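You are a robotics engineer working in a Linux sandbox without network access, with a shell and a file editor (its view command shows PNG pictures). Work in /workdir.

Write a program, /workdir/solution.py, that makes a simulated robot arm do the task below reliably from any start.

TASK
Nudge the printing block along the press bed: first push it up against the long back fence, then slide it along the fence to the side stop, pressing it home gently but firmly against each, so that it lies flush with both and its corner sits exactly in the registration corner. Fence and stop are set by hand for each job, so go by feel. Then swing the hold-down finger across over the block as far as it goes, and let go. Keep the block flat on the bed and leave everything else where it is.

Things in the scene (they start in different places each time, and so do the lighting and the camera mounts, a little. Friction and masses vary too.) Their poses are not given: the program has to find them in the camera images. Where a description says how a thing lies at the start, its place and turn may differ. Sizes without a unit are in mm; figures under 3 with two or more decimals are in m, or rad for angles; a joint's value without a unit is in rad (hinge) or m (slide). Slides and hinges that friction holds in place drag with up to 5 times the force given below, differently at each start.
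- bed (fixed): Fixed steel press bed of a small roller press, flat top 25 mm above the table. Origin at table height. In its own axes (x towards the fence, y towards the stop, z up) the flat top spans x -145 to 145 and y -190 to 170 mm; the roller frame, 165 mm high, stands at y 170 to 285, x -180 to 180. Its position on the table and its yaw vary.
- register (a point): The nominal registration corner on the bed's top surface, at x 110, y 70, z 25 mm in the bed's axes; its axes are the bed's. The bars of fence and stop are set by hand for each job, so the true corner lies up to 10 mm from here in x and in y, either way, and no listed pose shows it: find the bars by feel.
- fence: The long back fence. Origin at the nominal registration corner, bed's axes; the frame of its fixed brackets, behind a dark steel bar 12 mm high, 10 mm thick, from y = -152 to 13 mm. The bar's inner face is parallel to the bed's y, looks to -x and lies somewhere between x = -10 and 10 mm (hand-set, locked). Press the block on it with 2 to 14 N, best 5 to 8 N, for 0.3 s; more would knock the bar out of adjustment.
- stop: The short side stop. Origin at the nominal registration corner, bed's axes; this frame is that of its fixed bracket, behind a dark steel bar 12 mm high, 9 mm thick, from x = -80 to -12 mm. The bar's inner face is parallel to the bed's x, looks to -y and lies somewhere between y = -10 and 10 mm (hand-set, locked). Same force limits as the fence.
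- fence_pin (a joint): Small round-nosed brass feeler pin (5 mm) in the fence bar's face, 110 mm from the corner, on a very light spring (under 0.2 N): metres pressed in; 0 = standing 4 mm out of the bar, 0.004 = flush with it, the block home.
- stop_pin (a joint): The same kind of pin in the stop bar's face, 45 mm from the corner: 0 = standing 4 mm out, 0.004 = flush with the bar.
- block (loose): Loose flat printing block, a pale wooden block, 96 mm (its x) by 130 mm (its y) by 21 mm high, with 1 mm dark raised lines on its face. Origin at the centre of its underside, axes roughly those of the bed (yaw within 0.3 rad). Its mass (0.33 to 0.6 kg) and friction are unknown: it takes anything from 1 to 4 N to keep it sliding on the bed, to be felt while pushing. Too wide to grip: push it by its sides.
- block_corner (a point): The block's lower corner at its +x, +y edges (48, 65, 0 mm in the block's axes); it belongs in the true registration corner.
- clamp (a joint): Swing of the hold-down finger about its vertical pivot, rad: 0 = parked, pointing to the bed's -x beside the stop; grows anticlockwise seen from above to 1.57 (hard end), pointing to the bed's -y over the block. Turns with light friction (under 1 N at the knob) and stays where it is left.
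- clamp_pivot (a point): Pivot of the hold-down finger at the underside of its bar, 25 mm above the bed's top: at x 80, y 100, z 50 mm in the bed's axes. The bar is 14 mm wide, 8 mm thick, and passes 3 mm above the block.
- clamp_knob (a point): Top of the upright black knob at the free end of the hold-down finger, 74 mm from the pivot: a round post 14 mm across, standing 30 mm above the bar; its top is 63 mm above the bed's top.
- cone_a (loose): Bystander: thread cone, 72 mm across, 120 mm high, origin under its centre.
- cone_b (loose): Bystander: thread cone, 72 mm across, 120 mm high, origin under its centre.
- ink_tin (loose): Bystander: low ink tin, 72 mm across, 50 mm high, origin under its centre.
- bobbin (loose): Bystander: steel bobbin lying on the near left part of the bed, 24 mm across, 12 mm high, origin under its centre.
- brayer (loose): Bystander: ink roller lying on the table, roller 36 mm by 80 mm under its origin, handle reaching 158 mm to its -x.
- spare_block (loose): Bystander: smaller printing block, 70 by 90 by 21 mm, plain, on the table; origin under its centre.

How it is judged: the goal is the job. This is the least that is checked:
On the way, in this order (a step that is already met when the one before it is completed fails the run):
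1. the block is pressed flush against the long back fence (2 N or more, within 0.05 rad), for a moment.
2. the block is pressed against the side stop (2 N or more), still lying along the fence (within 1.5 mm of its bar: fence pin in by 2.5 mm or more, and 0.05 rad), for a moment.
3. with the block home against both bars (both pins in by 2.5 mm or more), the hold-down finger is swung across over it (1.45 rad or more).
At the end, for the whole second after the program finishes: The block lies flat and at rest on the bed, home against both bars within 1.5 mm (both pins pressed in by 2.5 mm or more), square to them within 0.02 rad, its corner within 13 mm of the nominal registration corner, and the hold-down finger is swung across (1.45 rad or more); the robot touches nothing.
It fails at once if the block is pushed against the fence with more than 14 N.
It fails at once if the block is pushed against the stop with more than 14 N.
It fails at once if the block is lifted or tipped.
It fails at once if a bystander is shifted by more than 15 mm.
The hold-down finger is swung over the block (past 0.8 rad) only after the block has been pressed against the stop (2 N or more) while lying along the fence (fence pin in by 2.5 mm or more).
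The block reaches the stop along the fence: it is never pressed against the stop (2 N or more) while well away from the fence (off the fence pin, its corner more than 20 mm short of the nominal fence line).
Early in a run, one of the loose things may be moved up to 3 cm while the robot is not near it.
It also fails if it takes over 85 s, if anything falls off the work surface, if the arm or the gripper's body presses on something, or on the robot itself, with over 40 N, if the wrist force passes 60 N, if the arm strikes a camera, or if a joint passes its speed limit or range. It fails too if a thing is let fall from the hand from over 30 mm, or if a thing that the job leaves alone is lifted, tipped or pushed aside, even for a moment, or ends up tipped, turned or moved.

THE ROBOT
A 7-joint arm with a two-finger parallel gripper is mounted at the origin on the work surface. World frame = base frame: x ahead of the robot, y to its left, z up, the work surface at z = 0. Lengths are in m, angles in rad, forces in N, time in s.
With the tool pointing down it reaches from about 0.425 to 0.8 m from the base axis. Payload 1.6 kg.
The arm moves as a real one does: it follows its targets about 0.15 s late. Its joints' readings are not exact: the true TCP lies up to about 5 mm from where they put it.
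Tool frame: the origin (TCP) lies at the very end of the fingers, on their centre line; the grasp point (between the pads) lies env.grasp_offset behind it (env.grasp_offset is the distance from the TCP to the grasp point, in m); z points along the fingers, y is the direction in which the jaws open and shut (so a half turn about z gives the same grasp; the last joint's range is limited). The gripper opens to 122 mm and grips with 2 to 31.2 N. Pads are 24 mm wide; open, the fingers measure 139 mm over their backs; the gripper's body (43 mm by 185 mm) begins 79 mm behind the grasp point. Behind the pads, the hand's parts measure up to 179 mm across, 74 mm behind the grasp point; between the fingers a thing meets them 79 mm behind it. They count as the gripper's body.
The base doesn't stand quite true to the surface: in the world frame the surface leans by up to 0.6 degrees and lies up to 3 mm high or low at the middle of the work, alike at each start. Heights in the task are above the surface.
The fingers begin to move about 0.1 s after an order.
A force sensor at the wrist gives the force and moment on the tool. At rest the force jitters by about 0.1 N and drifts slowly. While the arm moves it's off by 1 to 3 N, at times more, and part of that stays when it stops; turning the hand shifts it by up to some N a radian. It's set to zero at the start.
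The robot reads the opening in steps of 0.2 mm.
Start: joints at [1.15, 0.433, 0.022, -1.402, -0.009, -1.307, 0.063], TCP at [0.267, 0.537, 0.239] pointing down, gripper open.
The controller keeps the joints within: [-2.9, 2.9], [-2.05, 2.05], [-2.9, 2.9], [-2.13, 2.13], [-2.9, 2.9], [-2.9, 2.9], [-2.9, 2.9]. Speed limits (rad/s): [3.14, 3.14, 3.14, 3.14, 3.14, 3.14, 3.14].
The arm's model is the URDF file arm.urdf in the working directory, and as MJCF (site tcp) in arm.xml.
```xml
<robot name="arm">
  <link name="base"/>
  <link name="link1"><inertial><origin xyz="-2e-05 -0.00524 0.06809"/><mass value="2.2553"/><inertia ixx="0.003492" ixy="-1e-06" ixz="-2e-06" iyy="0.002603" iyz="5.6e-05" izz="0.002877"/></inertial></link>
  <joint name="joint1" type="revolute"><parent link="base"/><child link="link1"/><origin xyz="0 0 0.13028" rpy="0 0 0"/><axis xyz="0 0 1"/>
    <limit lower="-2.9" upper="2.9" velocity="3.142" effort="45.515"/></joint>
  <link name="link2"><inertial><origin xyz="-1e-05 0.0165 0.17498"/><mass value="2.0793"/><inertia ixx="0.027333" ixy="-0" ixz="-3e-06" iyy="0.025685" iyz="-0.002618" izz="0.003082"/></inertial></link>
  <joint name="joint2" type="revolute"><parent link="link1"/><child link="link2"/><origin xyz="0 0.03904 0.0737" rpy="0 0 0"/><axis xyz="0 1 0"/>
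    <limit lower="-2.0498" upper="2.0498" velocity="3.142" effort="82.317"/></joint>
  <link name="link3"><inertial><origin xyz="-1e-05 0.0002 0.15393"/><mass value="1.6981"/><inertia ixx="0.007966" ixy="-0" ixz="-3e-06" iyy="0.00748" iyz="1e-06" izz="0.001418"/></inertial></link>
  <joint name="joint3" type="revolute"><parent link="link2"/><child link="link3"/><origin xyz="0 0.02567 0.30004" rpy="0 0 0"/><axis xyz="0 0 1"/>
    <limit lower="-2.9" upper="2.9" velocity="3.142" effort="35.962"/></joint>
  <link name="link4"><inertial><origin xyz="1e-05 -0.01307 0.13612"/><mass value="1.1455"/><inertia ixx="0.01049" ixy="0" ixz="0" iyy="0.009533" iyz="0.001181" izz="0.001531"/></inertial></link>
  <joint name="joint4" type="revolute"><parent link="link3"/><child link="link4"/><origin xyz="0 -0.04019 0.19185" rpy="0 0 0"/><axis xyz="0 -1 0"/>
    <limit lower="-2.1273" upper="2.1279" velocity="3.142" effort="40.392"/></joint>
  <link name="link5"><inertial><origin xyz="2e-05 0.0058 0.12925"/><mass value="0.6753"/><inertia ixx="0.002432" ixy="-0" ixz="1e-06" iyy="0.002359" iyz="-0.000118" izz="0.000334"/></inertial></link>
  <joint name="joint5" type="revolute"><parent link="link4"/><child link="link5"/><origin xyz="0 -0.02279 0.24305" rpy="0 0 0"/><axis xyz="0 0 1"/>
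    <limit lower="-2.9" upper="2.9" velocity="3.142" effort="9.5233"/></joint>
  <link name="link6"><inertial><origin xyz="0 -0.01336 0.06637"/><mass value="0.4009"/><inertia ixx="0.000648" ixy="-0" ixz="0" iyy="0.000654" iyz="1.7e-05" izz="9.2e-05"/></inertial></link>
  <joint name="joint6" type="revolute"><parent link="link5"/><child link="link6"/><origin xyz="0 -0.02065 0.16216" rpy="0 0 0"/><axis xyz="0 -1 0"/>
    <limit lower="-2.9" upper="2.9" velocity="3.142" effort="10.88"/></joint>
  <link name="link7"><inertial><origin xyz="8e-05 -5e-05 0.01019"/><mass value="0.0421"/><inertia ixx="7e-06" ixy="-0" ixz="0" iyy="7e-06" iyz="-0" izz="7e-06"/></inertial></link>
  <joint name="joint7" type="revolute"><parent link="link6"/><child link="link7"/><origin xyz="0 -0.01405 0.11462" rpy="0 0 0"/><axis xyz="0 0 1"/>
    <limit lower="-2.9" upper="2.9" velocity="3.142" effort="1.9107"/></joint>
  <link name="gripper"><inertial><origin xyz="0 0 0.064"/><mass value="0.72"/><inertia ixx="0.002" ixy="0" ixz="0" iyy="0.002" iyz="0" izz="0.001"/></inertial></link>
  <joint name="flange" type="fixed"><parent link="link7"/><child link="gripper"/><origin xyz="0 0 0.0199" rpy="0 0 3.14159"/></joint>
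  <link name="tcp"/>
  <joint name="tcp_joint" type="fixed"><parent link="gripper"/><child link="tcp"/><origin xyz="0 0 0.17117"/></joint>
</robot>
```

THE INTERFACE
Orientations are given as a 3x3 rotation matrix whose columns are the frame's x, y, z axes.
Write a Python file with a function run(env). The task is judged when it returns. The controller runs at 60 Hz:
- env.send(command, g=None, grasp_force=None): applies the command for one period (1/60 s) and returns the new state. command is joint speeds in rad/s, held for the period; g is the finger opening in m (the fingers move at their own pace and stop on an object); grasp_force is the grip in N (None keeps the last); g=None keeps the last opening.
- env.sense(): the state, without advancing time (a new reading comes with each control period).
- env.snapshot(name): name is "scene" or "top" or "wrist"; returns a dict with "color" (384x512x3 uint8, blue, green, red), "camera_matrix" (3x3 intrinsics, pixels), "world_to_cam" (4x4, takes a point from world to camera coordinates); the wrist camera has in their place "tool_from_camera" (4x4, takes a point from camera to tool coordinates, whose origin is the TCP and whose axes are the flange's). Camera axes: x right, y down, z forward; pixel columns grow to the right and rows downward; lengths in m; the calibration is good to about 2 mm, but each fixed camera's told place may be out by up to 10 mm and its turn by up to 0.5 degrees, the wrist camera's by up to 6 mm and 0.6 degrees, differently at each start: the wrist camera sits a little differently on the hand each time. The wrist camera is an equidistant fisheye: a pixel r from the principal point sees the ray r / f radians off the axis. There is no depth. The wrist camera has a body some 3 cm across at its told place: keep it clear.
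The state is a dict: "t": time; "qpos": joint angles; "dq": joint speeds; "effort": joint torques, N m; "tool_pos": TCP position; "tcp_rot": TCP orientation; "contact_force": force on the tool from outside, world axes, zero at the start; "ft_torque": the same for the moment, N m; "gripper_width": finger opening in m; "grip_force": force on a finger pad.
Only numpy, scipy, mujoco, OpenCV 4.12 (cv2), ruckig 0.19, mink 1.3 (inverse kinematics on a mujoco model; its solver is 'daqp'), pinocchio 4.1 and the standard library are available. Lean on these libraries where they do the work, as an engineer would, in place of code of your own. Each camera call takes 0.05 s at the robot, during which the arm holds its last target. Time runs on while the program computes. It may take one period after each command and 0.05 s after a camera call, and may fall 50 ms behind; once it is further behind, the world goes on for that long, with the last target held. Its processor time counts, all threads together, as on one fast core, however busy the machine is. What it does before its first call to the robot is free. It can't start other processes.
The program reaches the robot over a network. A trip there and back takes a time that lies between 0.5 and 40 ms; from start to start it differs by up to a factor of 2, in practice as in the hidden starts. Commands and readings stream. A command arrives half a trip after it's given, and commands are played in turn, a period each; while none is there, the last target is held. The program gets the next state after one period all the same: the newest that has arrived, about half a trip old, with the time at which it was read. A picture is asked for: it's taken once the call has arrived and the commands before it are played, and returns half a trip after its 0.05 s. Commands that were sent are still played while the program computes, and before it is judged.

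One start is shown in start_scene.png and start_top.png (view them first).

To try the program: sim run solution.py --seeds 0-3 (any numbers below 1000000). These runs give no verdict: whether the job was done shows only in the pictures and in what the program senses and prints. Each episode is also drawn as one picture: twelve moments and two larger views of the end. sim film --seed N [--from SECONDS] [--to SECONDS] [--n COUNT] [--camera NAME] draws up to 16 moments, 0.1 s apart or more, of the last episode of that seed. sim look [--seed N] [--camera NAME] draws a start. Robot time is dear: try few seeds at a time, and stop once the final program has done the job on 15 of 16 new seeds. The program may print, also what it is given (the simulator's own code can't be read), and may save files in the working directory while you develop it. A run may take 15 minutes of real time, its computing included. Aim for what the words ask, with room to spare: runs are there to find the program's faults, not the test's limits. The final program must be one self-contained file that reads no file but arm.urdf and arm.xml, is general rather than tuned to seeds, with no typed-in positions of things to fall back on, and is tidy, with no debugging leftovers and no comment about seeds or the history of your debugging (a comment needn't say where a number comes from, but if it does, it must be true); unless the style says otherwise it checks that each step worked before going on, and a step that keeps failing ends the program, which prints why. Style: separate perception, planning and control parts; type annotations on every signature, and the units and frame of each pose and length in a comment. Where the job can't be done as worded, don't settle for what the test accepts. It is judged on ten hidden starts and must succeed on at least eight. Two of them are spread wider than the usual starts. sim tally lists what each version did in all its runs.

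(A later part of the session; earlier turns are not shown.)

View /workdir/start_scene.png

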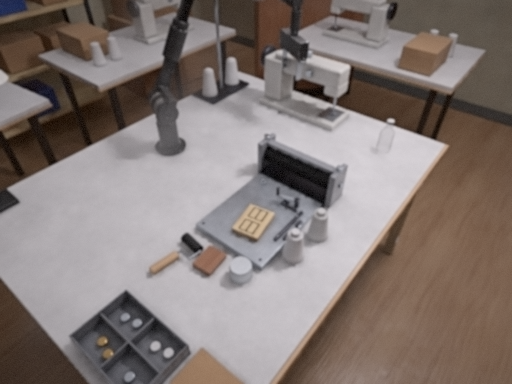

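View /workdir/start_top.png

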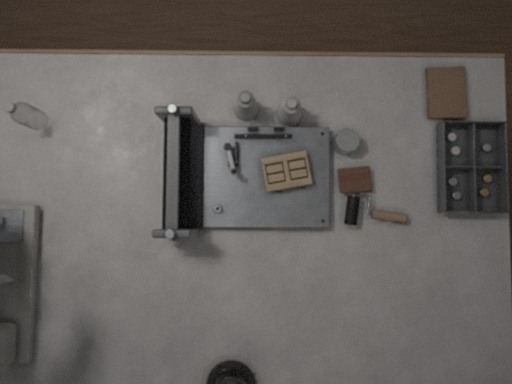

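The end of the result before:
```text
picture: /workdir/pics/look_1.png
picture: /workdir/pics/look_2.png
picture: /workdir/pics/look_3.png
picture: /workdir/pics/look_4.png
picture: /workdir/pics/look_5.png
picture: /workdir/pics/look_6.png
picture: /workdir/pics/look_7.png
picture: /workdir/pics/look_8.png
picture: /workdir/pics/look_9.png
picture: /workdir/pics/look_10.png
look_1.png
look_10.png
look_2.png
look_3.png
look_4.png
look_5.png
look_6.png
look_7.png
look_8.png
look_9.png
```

```bash
cd /workdir; python -c "
import cv2,numpy as np
I=[cv2.imread(f'pics/look_{i}.png') for i in range(1,11)]
print([i.shape for i in I])
I=[cv2.resize(i,(512,384)) for i in I]
cv2.imwrite('/tmp/a.png',np.vstack([np.hstack(I[k*3:k*3+3]) for k in range(3)]))"
```

View /tmp/a.png

```text
[(384, 512, 3), (384, 512, 3), (384, 512, 3), (384, 512, 3), (384, 512, 3), (384, 512, 3), (384, 512, 3), (384, 512, 3), (384, 512, 3), (384, 512, 3)]
```

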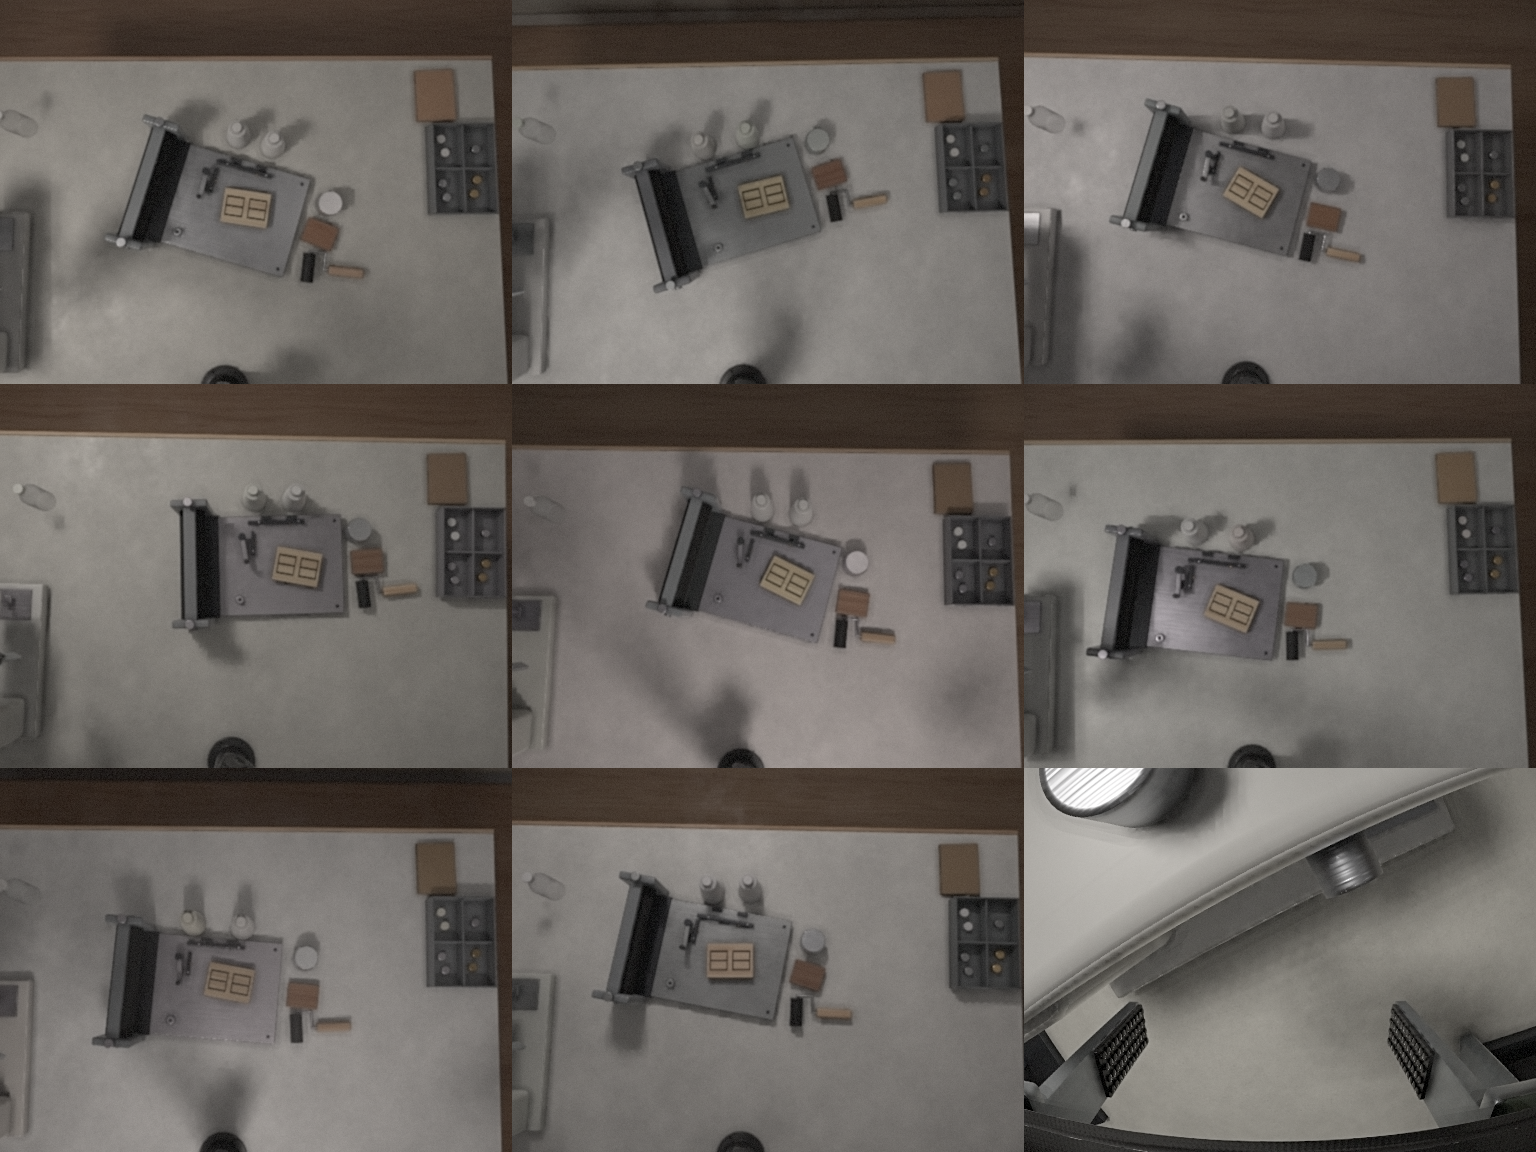

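```bash
mkdir -p /workdir/dev; cd /workdir; cat > dev/probe1.py <<'EOF'
import numpy as np, mujoco, cv2, pickle
from scipy.spatial.transform import Rotation as Rot
DT=1/60
def down(yaw):
    c,s=np.cos(yaw),np.sin(yaw); return np.array([[c,s,0],[s,-c,0],[0,0,-1.]])
def run(env):
    m=mujoco.MjModel.from_xml_path('arm.xml'); d=mujoco.MjData(m)
    s=env.sense(); q=np.array(s['qpos']); log=[]; pics=[]
    print(s, env.grasp_offset, [a for a in dir(env) if not a.startswith('_')])
    def fk(q):
        d.qpos[:]=q; mujoco.mj_kinematics(m,d); mujoco.mj_comPos(m,d); return d.site_xpos[0].copy(), d.site_xmat[0].reshape(3,3).copy()
    def step(p,R,g=None,tag=''):
        nonlocal q,s
        qn=q.copy()
        for _ in range(2):
            p0,R0=fk(qn); J=np.zeros((6,7)); mujoco.mj_jacSite(m,d,J[:3],J[3:],0)
            e=np.r_[p-p0,Rot.from_matrix(R@R0.T).as_rotvec()]
            J[:,2]=0
            qn+=np.linalg.lstsq(J,e,rcond=1e-3)[0]
        s=env.send((qn-q)/DT,g); q=qn; log.append(dict(s,qc=q.copy(),pc=p.copy(),tag=tag))
    P,R=fk(q); Y=np.arctan2(R[1,0],R[0,0]); print(P,R,Y)
    def move(p,y,T,g=None,tag=''):
        nonlocal P,Y
        n=int(T*60);p=np.array(p)
        for i in range(1,n+1):
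            u=i/n;u=u**3*(10-15*u+6*u*u); step(P+(p-P)*u,down(Y+(y-Y)*u),g,tag)
        P,Y=p,y
    def wait(T,tag='wait'):
        for i in range(int(T*60)): step(P,down(Y),None,tag)
    def snap(n):
        r=env.snapshot(n); pics.append((n,r,dict(s))); return r
    r=snap('top'); snap('scene'); w=snap('wrist'); print({k:v for k,v in w.items() if k!='color'},{k:v for k,v in r.items() if k!='color'})
    im=cv2.GaussianBlur(r['color'],(0,0),1.5).astype(float)
    mask=((im[...,2]-im[...,0]>25)&(im[...,1]-im[...,0]>17)).astype(np.uint8); mask[:100]=0; mask[:,400:]=0
    mask=cv2.morphologyEx(mask,cv2.MORPH_CLOSE,np.ones((5,5)))
    n,l,st,c=cv2.connectedComponentsWithStats(mask); c=c[1+np.argmax(st[1:,4])]
    T=np.linalg.inv(r['world_to_cam']); ray=T[:3,:3]@np.linalg.solve(r['camera_matrix'],[*c,1]); B=T[:3,3]+ray*(0.046-T[2,3])/ray[2]; print('block',B)
    move([P[0],P[1],0.29],Y,0.7)
    # yaw that keeps joint 7 near the start's
    y0=Y-1.15
    move([B[0],B[1],0.27],y0,2.5); wait(.6); snap('wrist'); snap('top'); print(q)
    move([B[0],B[1],0.17],y0,1); wait(.6); snap('wrist'); print(q)
    move([B[0],B[1],0.17],y0+1.57,1.5); wait(.6); snap('wrist'); print(q)
    move([B[0],B[1],0.17],y0-1.57,2.5,g=0.0); wait(.6); snap('wrist'); snap('scene'); print(q)
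    move([B[0],B[1],0.11],y0-1.57,1,g=0.06); wait(.6); snap('wrist'); snap('scene')
    for v,T in[(0.002,1.5),(0.006,1.5),(0.02,1)]:
      for dv in([1,0,0],[-1,0,0],[0,1,0],[0,-1,0]):
        for i in range(int(T*60)):
            P=P+np.array(dv)*v*DT; step(P,down(Y),None,f'v{v}')
        wait(.5)
    pickle.dump((log,pics),open('dev/probe1.pkl','wb'))
EOF
sim run dev/probe1.py --seeds 0
```

```text
seed 0: ran (36.27 s, 0.08 s of it while the program computed)
  peaks (forces smoothed over 0.04 s; joint_speed as a share of its limit): {'wrist_N': 1.44, 'joint_speed': 0.76}
  printed:
    {'t': 0.0, 'qpos': array([ 1.14697926,  0.43317947,  0.02578258, -1.40940164, -0.00605926,
           -1.30423496,  0.06439882]), 'dq': array([-1.75564571e-03, -3.29901917e-03, -2.11038714e-03,  9.77179700e-05,
           -3.65269369e-04,  3.45665332e-03,  1.25840707e-03]), 'effort': array([ 5.32498909e-02, -2.59123791e+01, -1.04185071e+00,  7.79716682e+00,
           -3.94024789e-01, -2.76312932e-01,  8.88828242e-03]), 'tool_pos': array([0.26496565, 0.53588782, 0.23517692]), 'tcp_rot': array([[ 0.44677332,  0.89462309, -0.00656732],
           [ 0.89463093, -0.44679742, -0.00274957],
           [-0.00539408, -0.00464689, -0.99997465]]), 'contact_force': array([0., 0., 0.]), 'ft_torque': array([-0.00159974, -0.00103477, -0.00240626]), 'grip_force': 0.0, 'gripper_width': 0.122032} 0.0115 ['MotionError', 'grasp_offset', 'send', 'sense', 'snapshot']
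    [0.26496565 0.53588782 0.23517692] [[ 0.44677094  0.89462428 -0.00656732]
     [ 0.89463212 -0.44679504 -0.00274957]
     [-0.00539407 -0.00464691 -0.99997465]] 1.1076362930854253
    {'camera_matrix': array([[341.32491835,   0.        , 258.71402076],
           [  0.        , 341.32491835, 191.22346028],
           [  0.        ,   0.        ,   1.        ]]), 'tool_from_camera': array([[-6.32847964e-04, -9.65287545e-01, -2.61188733e-01,
             7.12177378e-02],
           [ 9.99999797e-01, -6.29852890e-04, -9.51751849e-05,
             1.01336083e-02],
           [-7.26390579e-05, -2.61188741e-01,  9.65287748e-01,
            -1.51135911e-01],
           [ 0.00000000e+00,  0.00000000e+00,  0.00000000e+00,
             1.00000000e+00]])} {'camera_matrix': array([[417.92648535,   0.        , 257.72279402],
           [  0.        , 417.92648535, 191.7312057 ],
           [  0.        ,   0.        ,   1.        ]]), 'world_to_cam': array([[-0.01020247, -0.99993341,  0.00539227, -0.08905179],
           [-0.99680277,  0.00974287, -0.07930515,  0.56386145],
           [ 0.07924734, -0.00618414, -0.9968358 ,  1.17869746],
           [ 0.        ,  0.        ,  0.        ,  1.        ]])}
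    block [ 0.55073373 -0.06904554  0.046     ]
    [-0.08410468  0.32704323  0.02578258 -1.47692443 -0.00851182 -1.33773424
     -0.01535584]
    [-0.08414825  0.39638243  0.02578258 -1.63875219 -0.01113122 -1.10660121
     -0.01301397]
    [-0.08414825  0.39638243  0.02578258 -1.63875219 -0.01113122 -1.10660121
     -1.58301397]
    [-0.08414825  0.39638243  0.02578258 -1.63875219 -0.01113122 -1.10660121
      1.55698603]
seed 0 drawn, picture: /workdir/pics/film_1_0.png
1 run
```

```bash
cd /workdir; python -c "
import pickle,cv2,numpy as np
log,pics=pickle.load(open('dev/probe1.pkl','rb'))
I=[p[1]['color'] for p in pics[3:]]; I+=[I[0]*0]*(9-len(I))
cv2.imwrite('/tmp/a.png',np.vstack([np.hstack(I[k*3:k*3+3]) for k in range(3)]))
import matplotlib"
cat > dev/plot.py <<'EOF'
import numpy as np, cv2
def plot(t, panels, path='/tmp/p.png', W=1500, H=230, marks=None):
    out=[]
    for name,Y in panels:
        Y=np.asarray(Y,float).reshape(len(t),-1); im=np.full((H,W,3),255,np.uint8)
        lo,hi=np.nanmin(Y),np.nanmax(Y); hi+=1e-9
        X=(60+(t-t[0])/(t[-1]-t[0])*(W-70)).astype(int)
        st=10**np.floor(np.log10((hi-lo)/3)); st*= 1 if (hi-lo)/st<9 else 2 if (hi-lo)/st<16 else 5
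        f=lambda v:(H-15-(v-lo)/(hi-lo)*(H-30))
        for v in np.arange(np.ceil(lo/st)*st,hi,st):
            cv2.line(im,(60,int(f(v))),(W,int(f(v))),(220,)*3); cv2.putText(im,f'{v:.4g}',(2,int(f(v))+4),0,.4,(0,0,0))
        for k in np.arange(np.ceil(t[0]),t[-1],1 if t[-1]-t[0]<40 else 2):
            x=int(np.interp(k,t,X)); cv2.line(im,(x,0),(x,H),(230,)*3); cv2.putText(im,f'{k:.0f}',(x,H-2),0,.35,(0,0,0))
        for j in range(Y.shape[1]):
            cv2.polylines(im,[np.c_[X,f(Y[:,j])].astype(np.int32)],False,[(0,0,220),(0,150,0),(220,0,0),(0,0,0),(200,0,200),(0,160,200),(150,150,0)][j],1,cv2.LINE_AA)
        cv2.putText(im,name,(70,14),0,.5,(0,0,0)); out.append(im)
    cv2.imwrite(path,np.vstack(out))
EOF
cd dev; python -c "
import pickle,numpy as np
from plot import plot
log,pics=pickle.load(open('probe1.pkl','rb'))
g=lambda k:np.array([l[k] for l in log])
plot(g('t'),[('F',g('contact_force')),('M',g('ft_torque')),('perr mm',np.clip(1e3*(g('tool_pos')-g('pc')),-4,4)),('qerr mrad',np.clip(1e3*(g('qpos')-g('qc')),-6,6)),('pos',g('pc')),('g',g('gripper_width'))])
"
```

View /tmp/a.png

View /tmp/p.png

View /workdir/pics/film_1_0.png

```text
Traceback (most recent call last):
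  File "<string>", line 6, in <module>
    import matplotlib
ModuleNotFoundError: No module named 'matplotlib'
```

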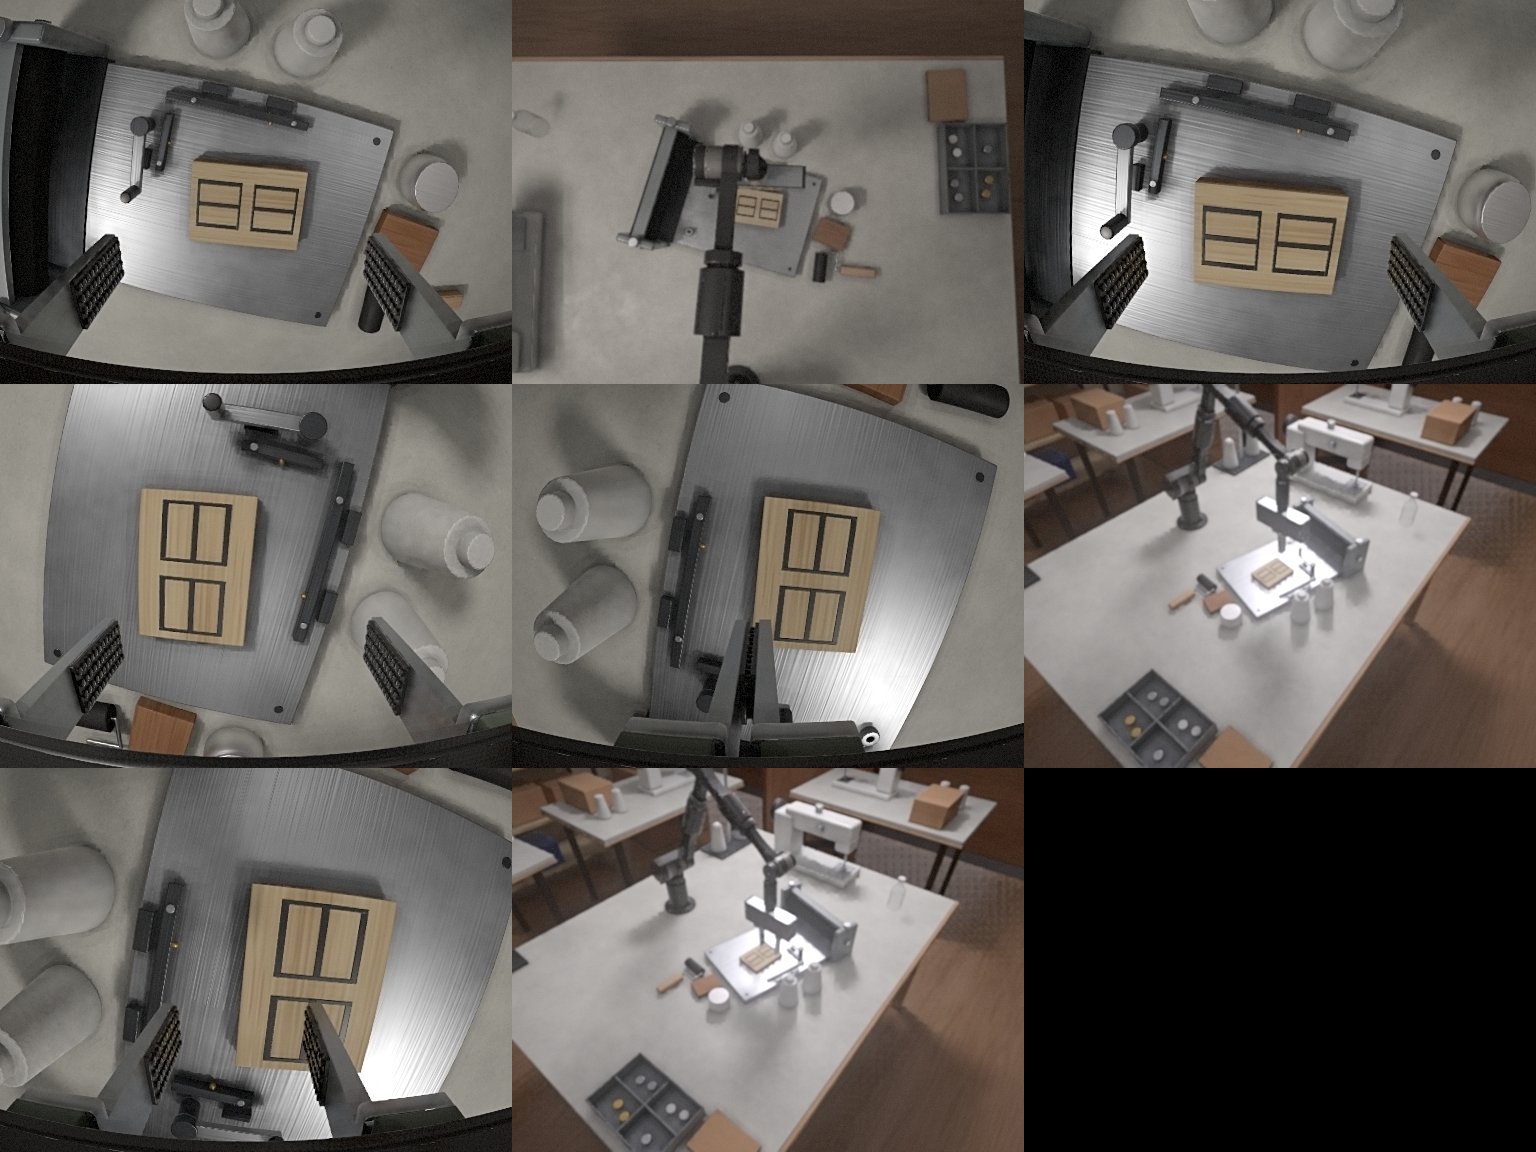

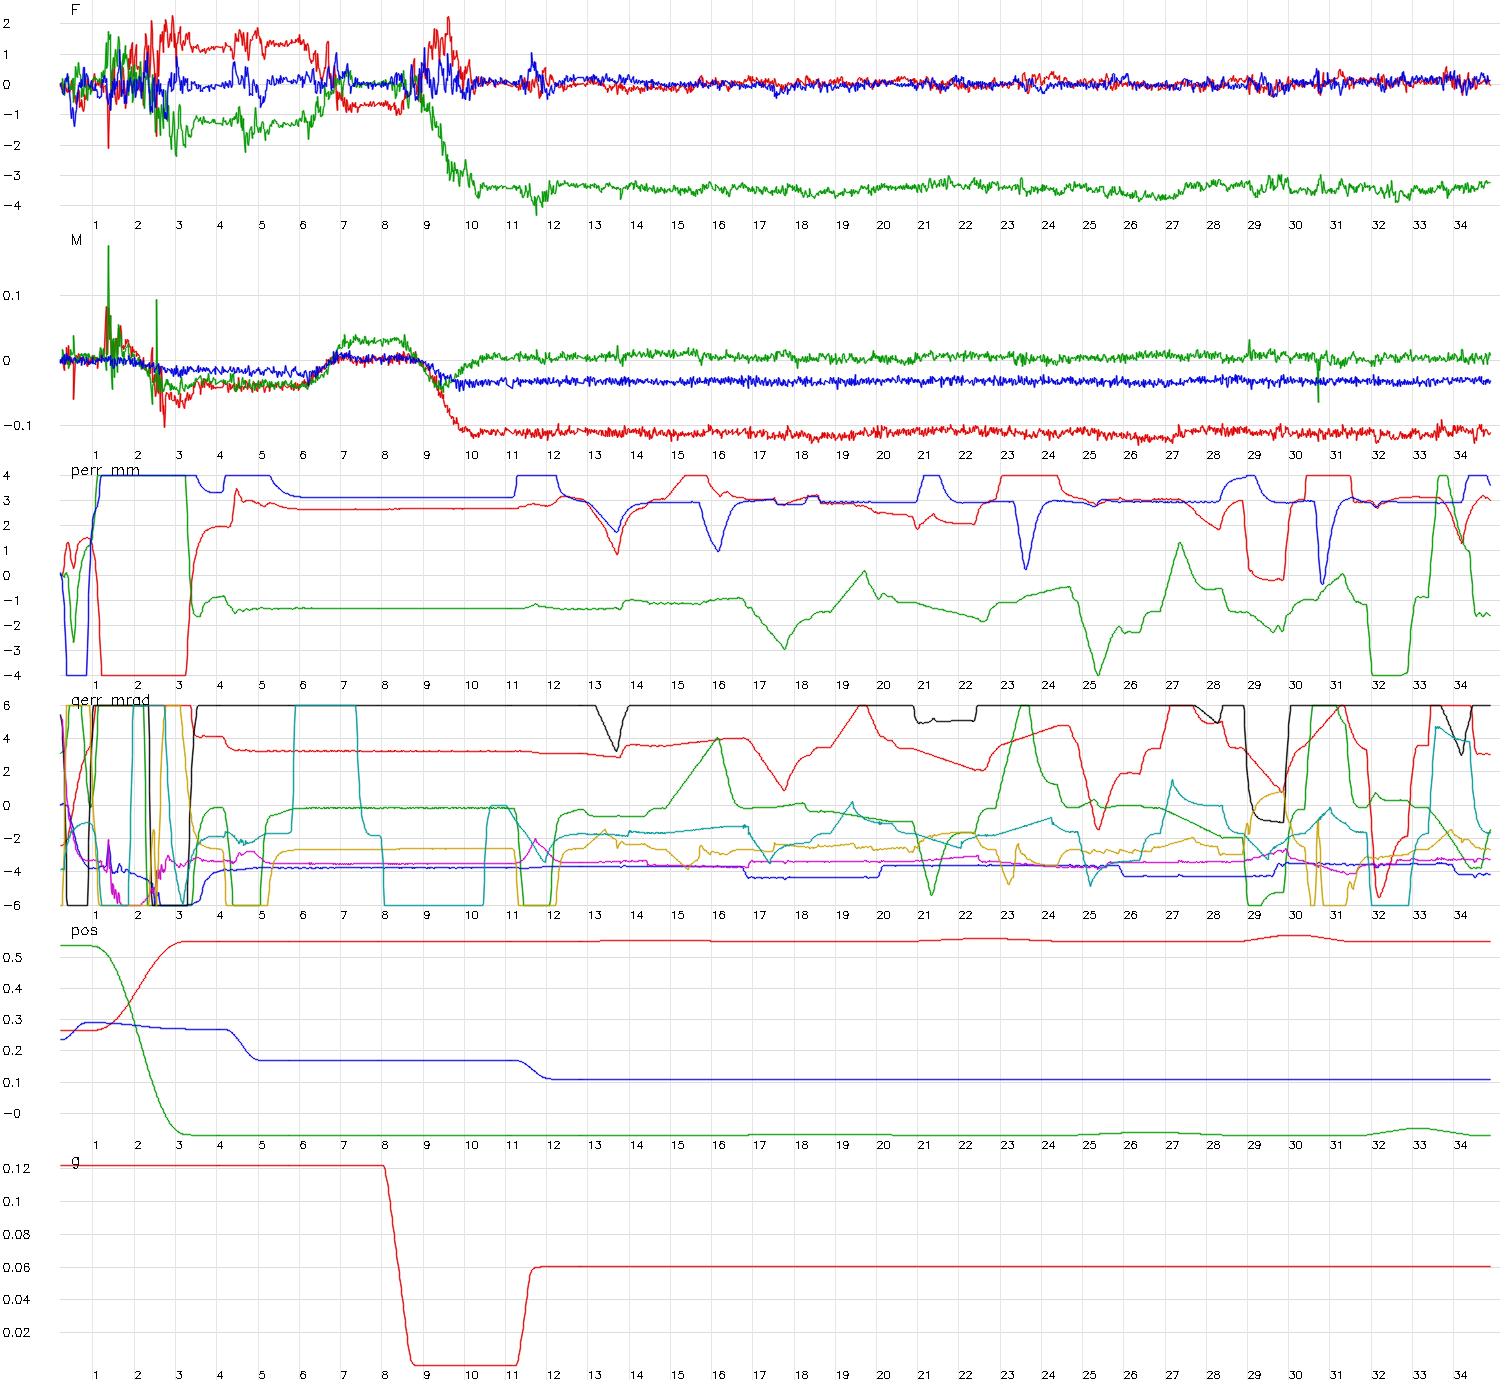

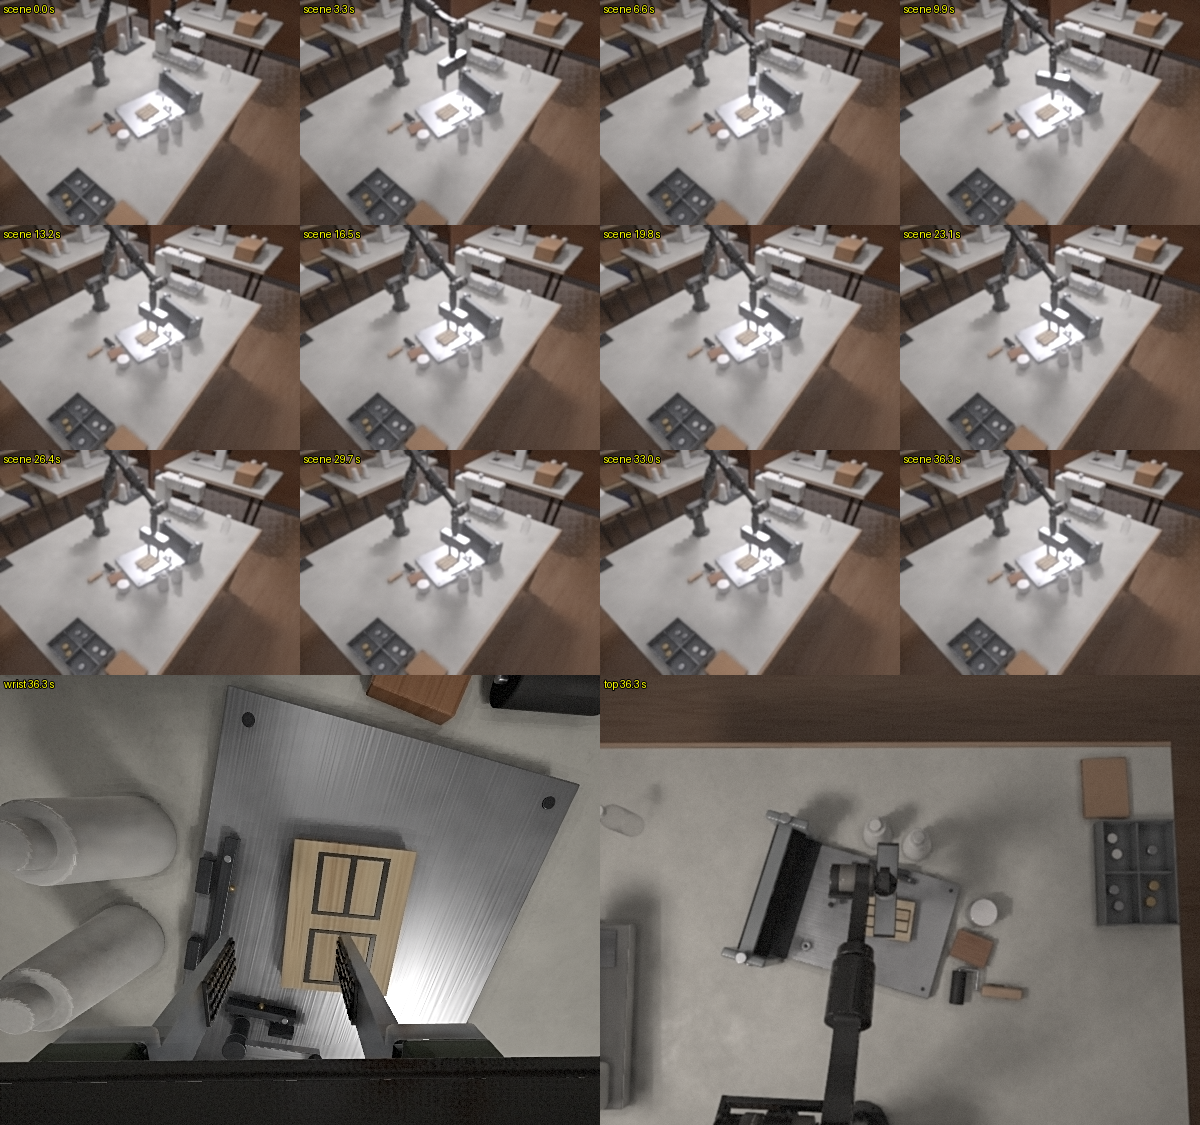

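```bash
cd /workdir/dev; cat > rect.py <<'EOF'
import pickle,cv2,numpy as np
log,pics=pickle.load(open('probe1.pkl','rb'))
W=[p for p in pics[3:] if p[0]=='wrist']
def proj(p,X):
    T=np.eye(4);T[:3,:3]=p[2]['tcp_rot'];T[:3,3]=p[2]['tool_pos'];T=np.linalg.inv(T@p[1]['tool_from_camera'])
    c=X@T[:3,:3].T+T[:3,3];r=np.hypot(c[...,0],c[...,1]);K=p[1]['camera_matrix']
    return c[...,:2]*(np.arctan2(r,c[...,2])/r*K[0,0])[...,None]+K[:2,2]
out=[]
yaw=-0.29;c,s=np.cos(yaw),np.sin(yaw)
u,v=np.meshgrid(np.arange(-380,380)*.0005,np.arange(400,-440,-1)*.0005)
X=np.stack([.545+c*u-s*v,-.008+s*u+c*v,0*u+.025],-1)
for p in W[:4]:
    m=proj(p,X).astype(np.float32);out.append(cv2.remap(p[1]['color'],m,None,cv2.INTER_CUBIC))
cv2.imwrite('/tmp/a.png',cv2.convertScaleAbs(np.vstack([np.hstack(out[:2]),np.hstack(out[2:])]),alpha=1.3))
cv2.imwrite('/tmp/b.png',cv2.convertScaleAbs(np.hstack([cv2.resize(W[2][1]['color'][0:130,180:380],None,fx=4,fy=4,interpolation=cv2.INTER_CUBIC),cv2.resize(W[1][1]['color'][110:240,40:200],None,fx=4,fy=4,interpolation=cv2.INTER_CUBIC)]),alpha=1.5))
EOF
python rect.py
```

View /tmp/a.png

View /tmp/b.png

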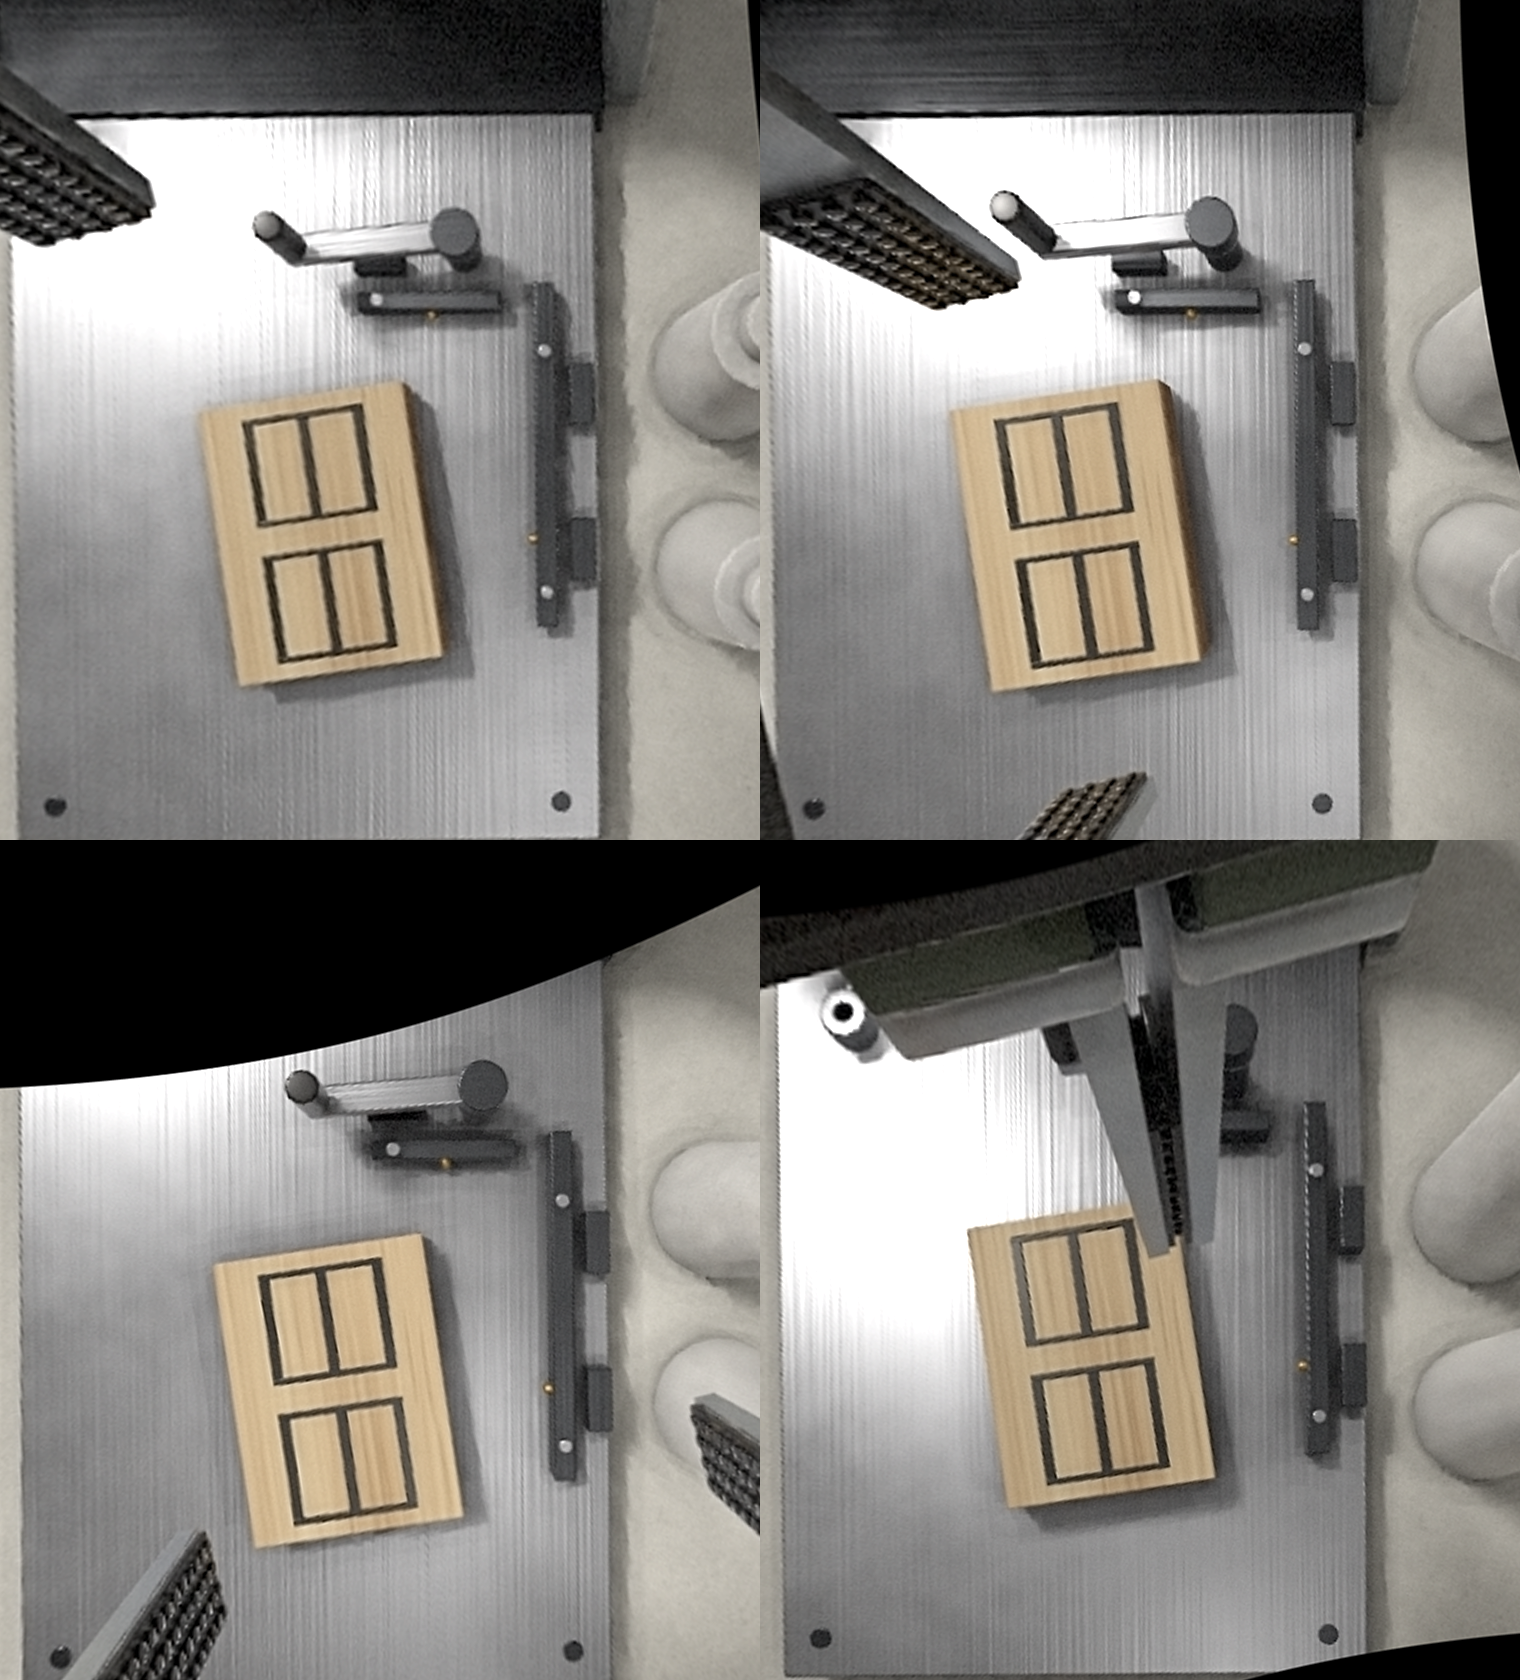

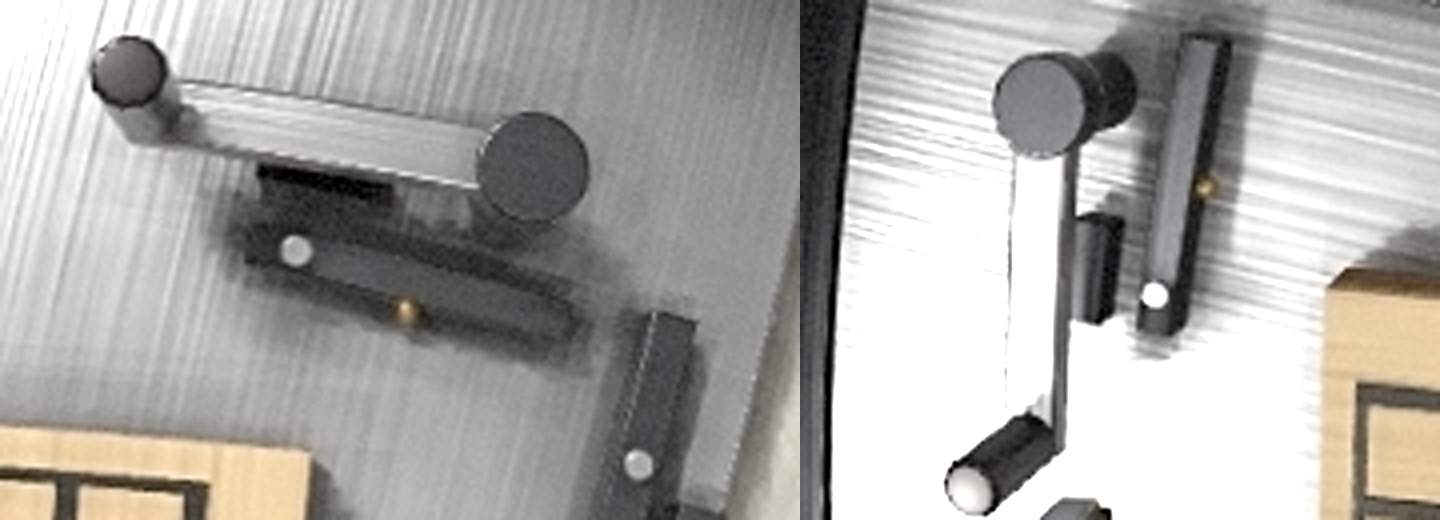

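```bash
cd /workdir/dev; cat > meas.py <<'EOF'
import pickle,cv2,numpy as np
from scipy.spatial.transform import Rotation as Rot
from scipy.optimize import least_squares
log,pics=pickle.load(open('probe1.pkl','rb'))
W=[p for p in pics[3:] if p[0]=='wrist']
def se3(v):
    T=np.eye(4);T[:3,:3]=Rot.from_rotvec(v[3:]).as_matrix();T[:3,3]=v[:3];return T
def proj(p,X,dc=np.zeros(6)):
    T=np.eye(4);T[:3,:3]=p[2]['tcp_rot'];T[:3,3]=p[2]['tool_pos'];T=np.linalg.inv(T@p[1]['tool_from_camera']@se3(dc))
    c=X@T[:3,:3].T+T[:3,3];r=np.hypot(c[...,0],c[...,1]);K=p[1]['camera_matrix']
    return c[...,:2]*(np.arctan2(r,c[...,2])/r*K[0,0])[...,None]+K[:2,2]
yaw=-0.29;c,s=np.cos(yaw),np.sin(yaw)
def w(px,py):
    u=((px%760)-380)*.0005;v=(400-(py%840))*.0005
    return np.array([.545+c*u-s*v,-.008+s*u+c*v,.025])
obs={ # radius mm in the map, sign, clicks
'sl':(5,-1,[(55,806),(814,807),None,(821,1638)],[-.127,-.172,.0]),
'sr':(5,-1,[(561,801),(1322,803),(573,1651),(1328,1634)],[.127,-.172,0]),
'f1':(3.3,1,[(545,350),(1304,349),(562,1200),(1316,1170)],[.115,.05,.013]),
'f2':(3.3,1,[(546,593),(1307,595),(566,1447),(1319,1416)],[.115,-.065,.013]),
's1':(3.3,1,[(376,299),(1134,297),(393,1149),None],[.04,.075,.013]),
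'pv':(11.7,-1,[(454,231),(1211,221),(483,1085),None],[.08,.1,.036]),
'kn':(0,0,[(265,225),(1004,205),(302,1086),None],[.006,.1,.063]),
'fp':(0,0,[(532,539),(1293,540),(549,1388),(1302,1365)],[.107,-.04,.006]),
'sp':(0,0,[(431,316),(1190,314),(445,1163),None],[.065,.067,.006]),
'b1':(0,0,[(199,411),(950,410),(213,1264),(968,1229)],[-.05,0,.021]),
'b2':(0,0,[(402,381),(1160,380),(421,1234),None],[.04,0,.021]),
'b3':(0,0,[(441,656),(1201,660),(463,1517),(1215,1477)],[.05,-.12,.021]),
'b4':(0,0,[(240,686),(992,691),(253,1548),(1008,1507)],[-.04,-.12,.021]),
'c2':(0,0,[(598,836),(1360,839),None,(1365,1670)],[.145,-.19,0]),
'c1':(0,0,[None,None,None,(785,1675)],[-.145,-.19,0]),
}
O=[]
for j,(n,(r,sg,cl,_)) in enumerate(obs.items()):
    for i,k in enumerate(cl):
        if k is None: continue
        X=w(*k)
        if r:
            g=np.arange(-90,91)*.0002;u,v=np.meshgrid(g,g)
            im=cv2.remap(cv2.cvtColor(W[i][1]['color'],6).astype(np.float32),proj(W[i],X+np.stack([u,v,0*u],-1)).astype(np.float32),None,cv2.INTER_CUBIC)
            h=int((r+2.5)*5);t=np.arange(-h,h+1)*.2;t=sg*np.clip((r-np.hypot(*np.meshgrid(t,t)))/.8,-1,1).astype(np.float32)
            _,mx,_,loc=cv2.minMaxLoc(cv2.matchTemplate(im,t,cv2.TM_CCOEFF_NORMED))
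            d=np.array([g[loc[0]+h],g[loc[1]+h],0]);print(n,i,round(mx,2),d[:2]*1e3)
            if np.linalg.norm(d)<.002: X=X+d
        O.append((j,i,proj(W[i],X)))
N=list(obs);P0=np.array([o[3] for o in obs.values()])
def res(x):
    B=se3(x[:6]);P=x[12:].reshape(-1,3);r=[]
    for j,i,uv in O: r+=list((proj(W[i],B[:3,:3]@P[j]+B[:3,3],x[6:12])-uv)/.4)
    r+=list(x[6:9]/.004)+list(x[9:12]/.007)
    g=lambda n:P[N.index(n)]
    r+=list((g('c1')-[-.145,-.19,0])/.0003)+list((g('c2')-[.145,-.19,0])/.0003)+[(g('kn')[2]-.063)/.0005]+[(g(b)[2]-.021)/.0003 for b in('b1','b2','b3','b4')]
    r+=[(g('f1')[0]-g('f2')[0])/.0002]
    return np.array(r)
r=least_squares(res,np.r_[.545,-.008,.025,0,0,yaw,np.zeros(6),P0.ravel()],x_scale=.01)
np.set_printoptions(precision=1,suppress=True)
print(r.x[:12]*1e3,np.sqrt(np.mean(r.fun**2)));P=r.x[12:].reshape(-1,3)*1e3
for n,p in zip(N,P):print(n,p)
print([np.linalg.norm(P[9+i]-P[9+(i+1)%4]) for i in range(4)])
EOF
python meas.py
```

```text
sl 0 0.95 [-0.2 -0.4]
sl 1 0.94 [-0.8 -1. ]
sl 3 0.97 [-0.4  0. ]
sr 0 0.99 [ 0.  -0.2]
sr 1 0.98 [ 0.  -0.2]
sr 2 0.98 [0. 0.]
sr 3 0.97 [0. 0.]
f1 0 0.91 [-0.6  0.2]
f1 1 0.88 [0.2 0.4]
f1 2 0.96 [0. 0.]
f1 3 0.79 [-0.2  0.4]
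f2 0 0.91 [0.6 0.6]
f2 1 0.91 [0.2 0.6]
f2 2 0.94 [-0.2  0.8]
f2 3 0.92 [0.  0.2]
s1 0 0.92 [0.2 0. ]
s1 1 0.91 [0.  0.2]
s1 2 0.96 [-0.2  0.2]
pv 0 0.54 [0.6 0.2]
pv 1 0.48 [0.2 1.8]
pv 2 0.67 [0.8 1. ]
[ 503.3  -25.1   28.3   -0.2  -13.1 -276.4   -2.    -1.7   -0.5    3.8
    5.6    1.9] 0.6315040067835271
sl [-124.  -171.1    2.7]
sr [ 126.6 -172.     0.3]
f1 [121.4  49.1  12.8]
f2 [121.4 -66.3  13. ]
s1 [42.1 74.3 13.7]
pv [83.2 99.9 36. ]
kn [ 9.1 93.8 63.2]
fp [114.7 -41.2   7.6]
sp [66.9 67.6  7.5]
b1 [-40.5  21.5  20.9]
b2 [55.3 34.  20.8]
b3 [ 72.3 -94.9  21.1]
b4 [ -23.5 -107.7   21.2]
c2 [ 144.9 -189.9   -0.1]
c1 [-144.9 -190.1   -0.1]
[np.float64(96.60267736383184), np.float64(129.96968866074667), np.float64(96.63780507171394), np.float64(130.28575142117168)]
```

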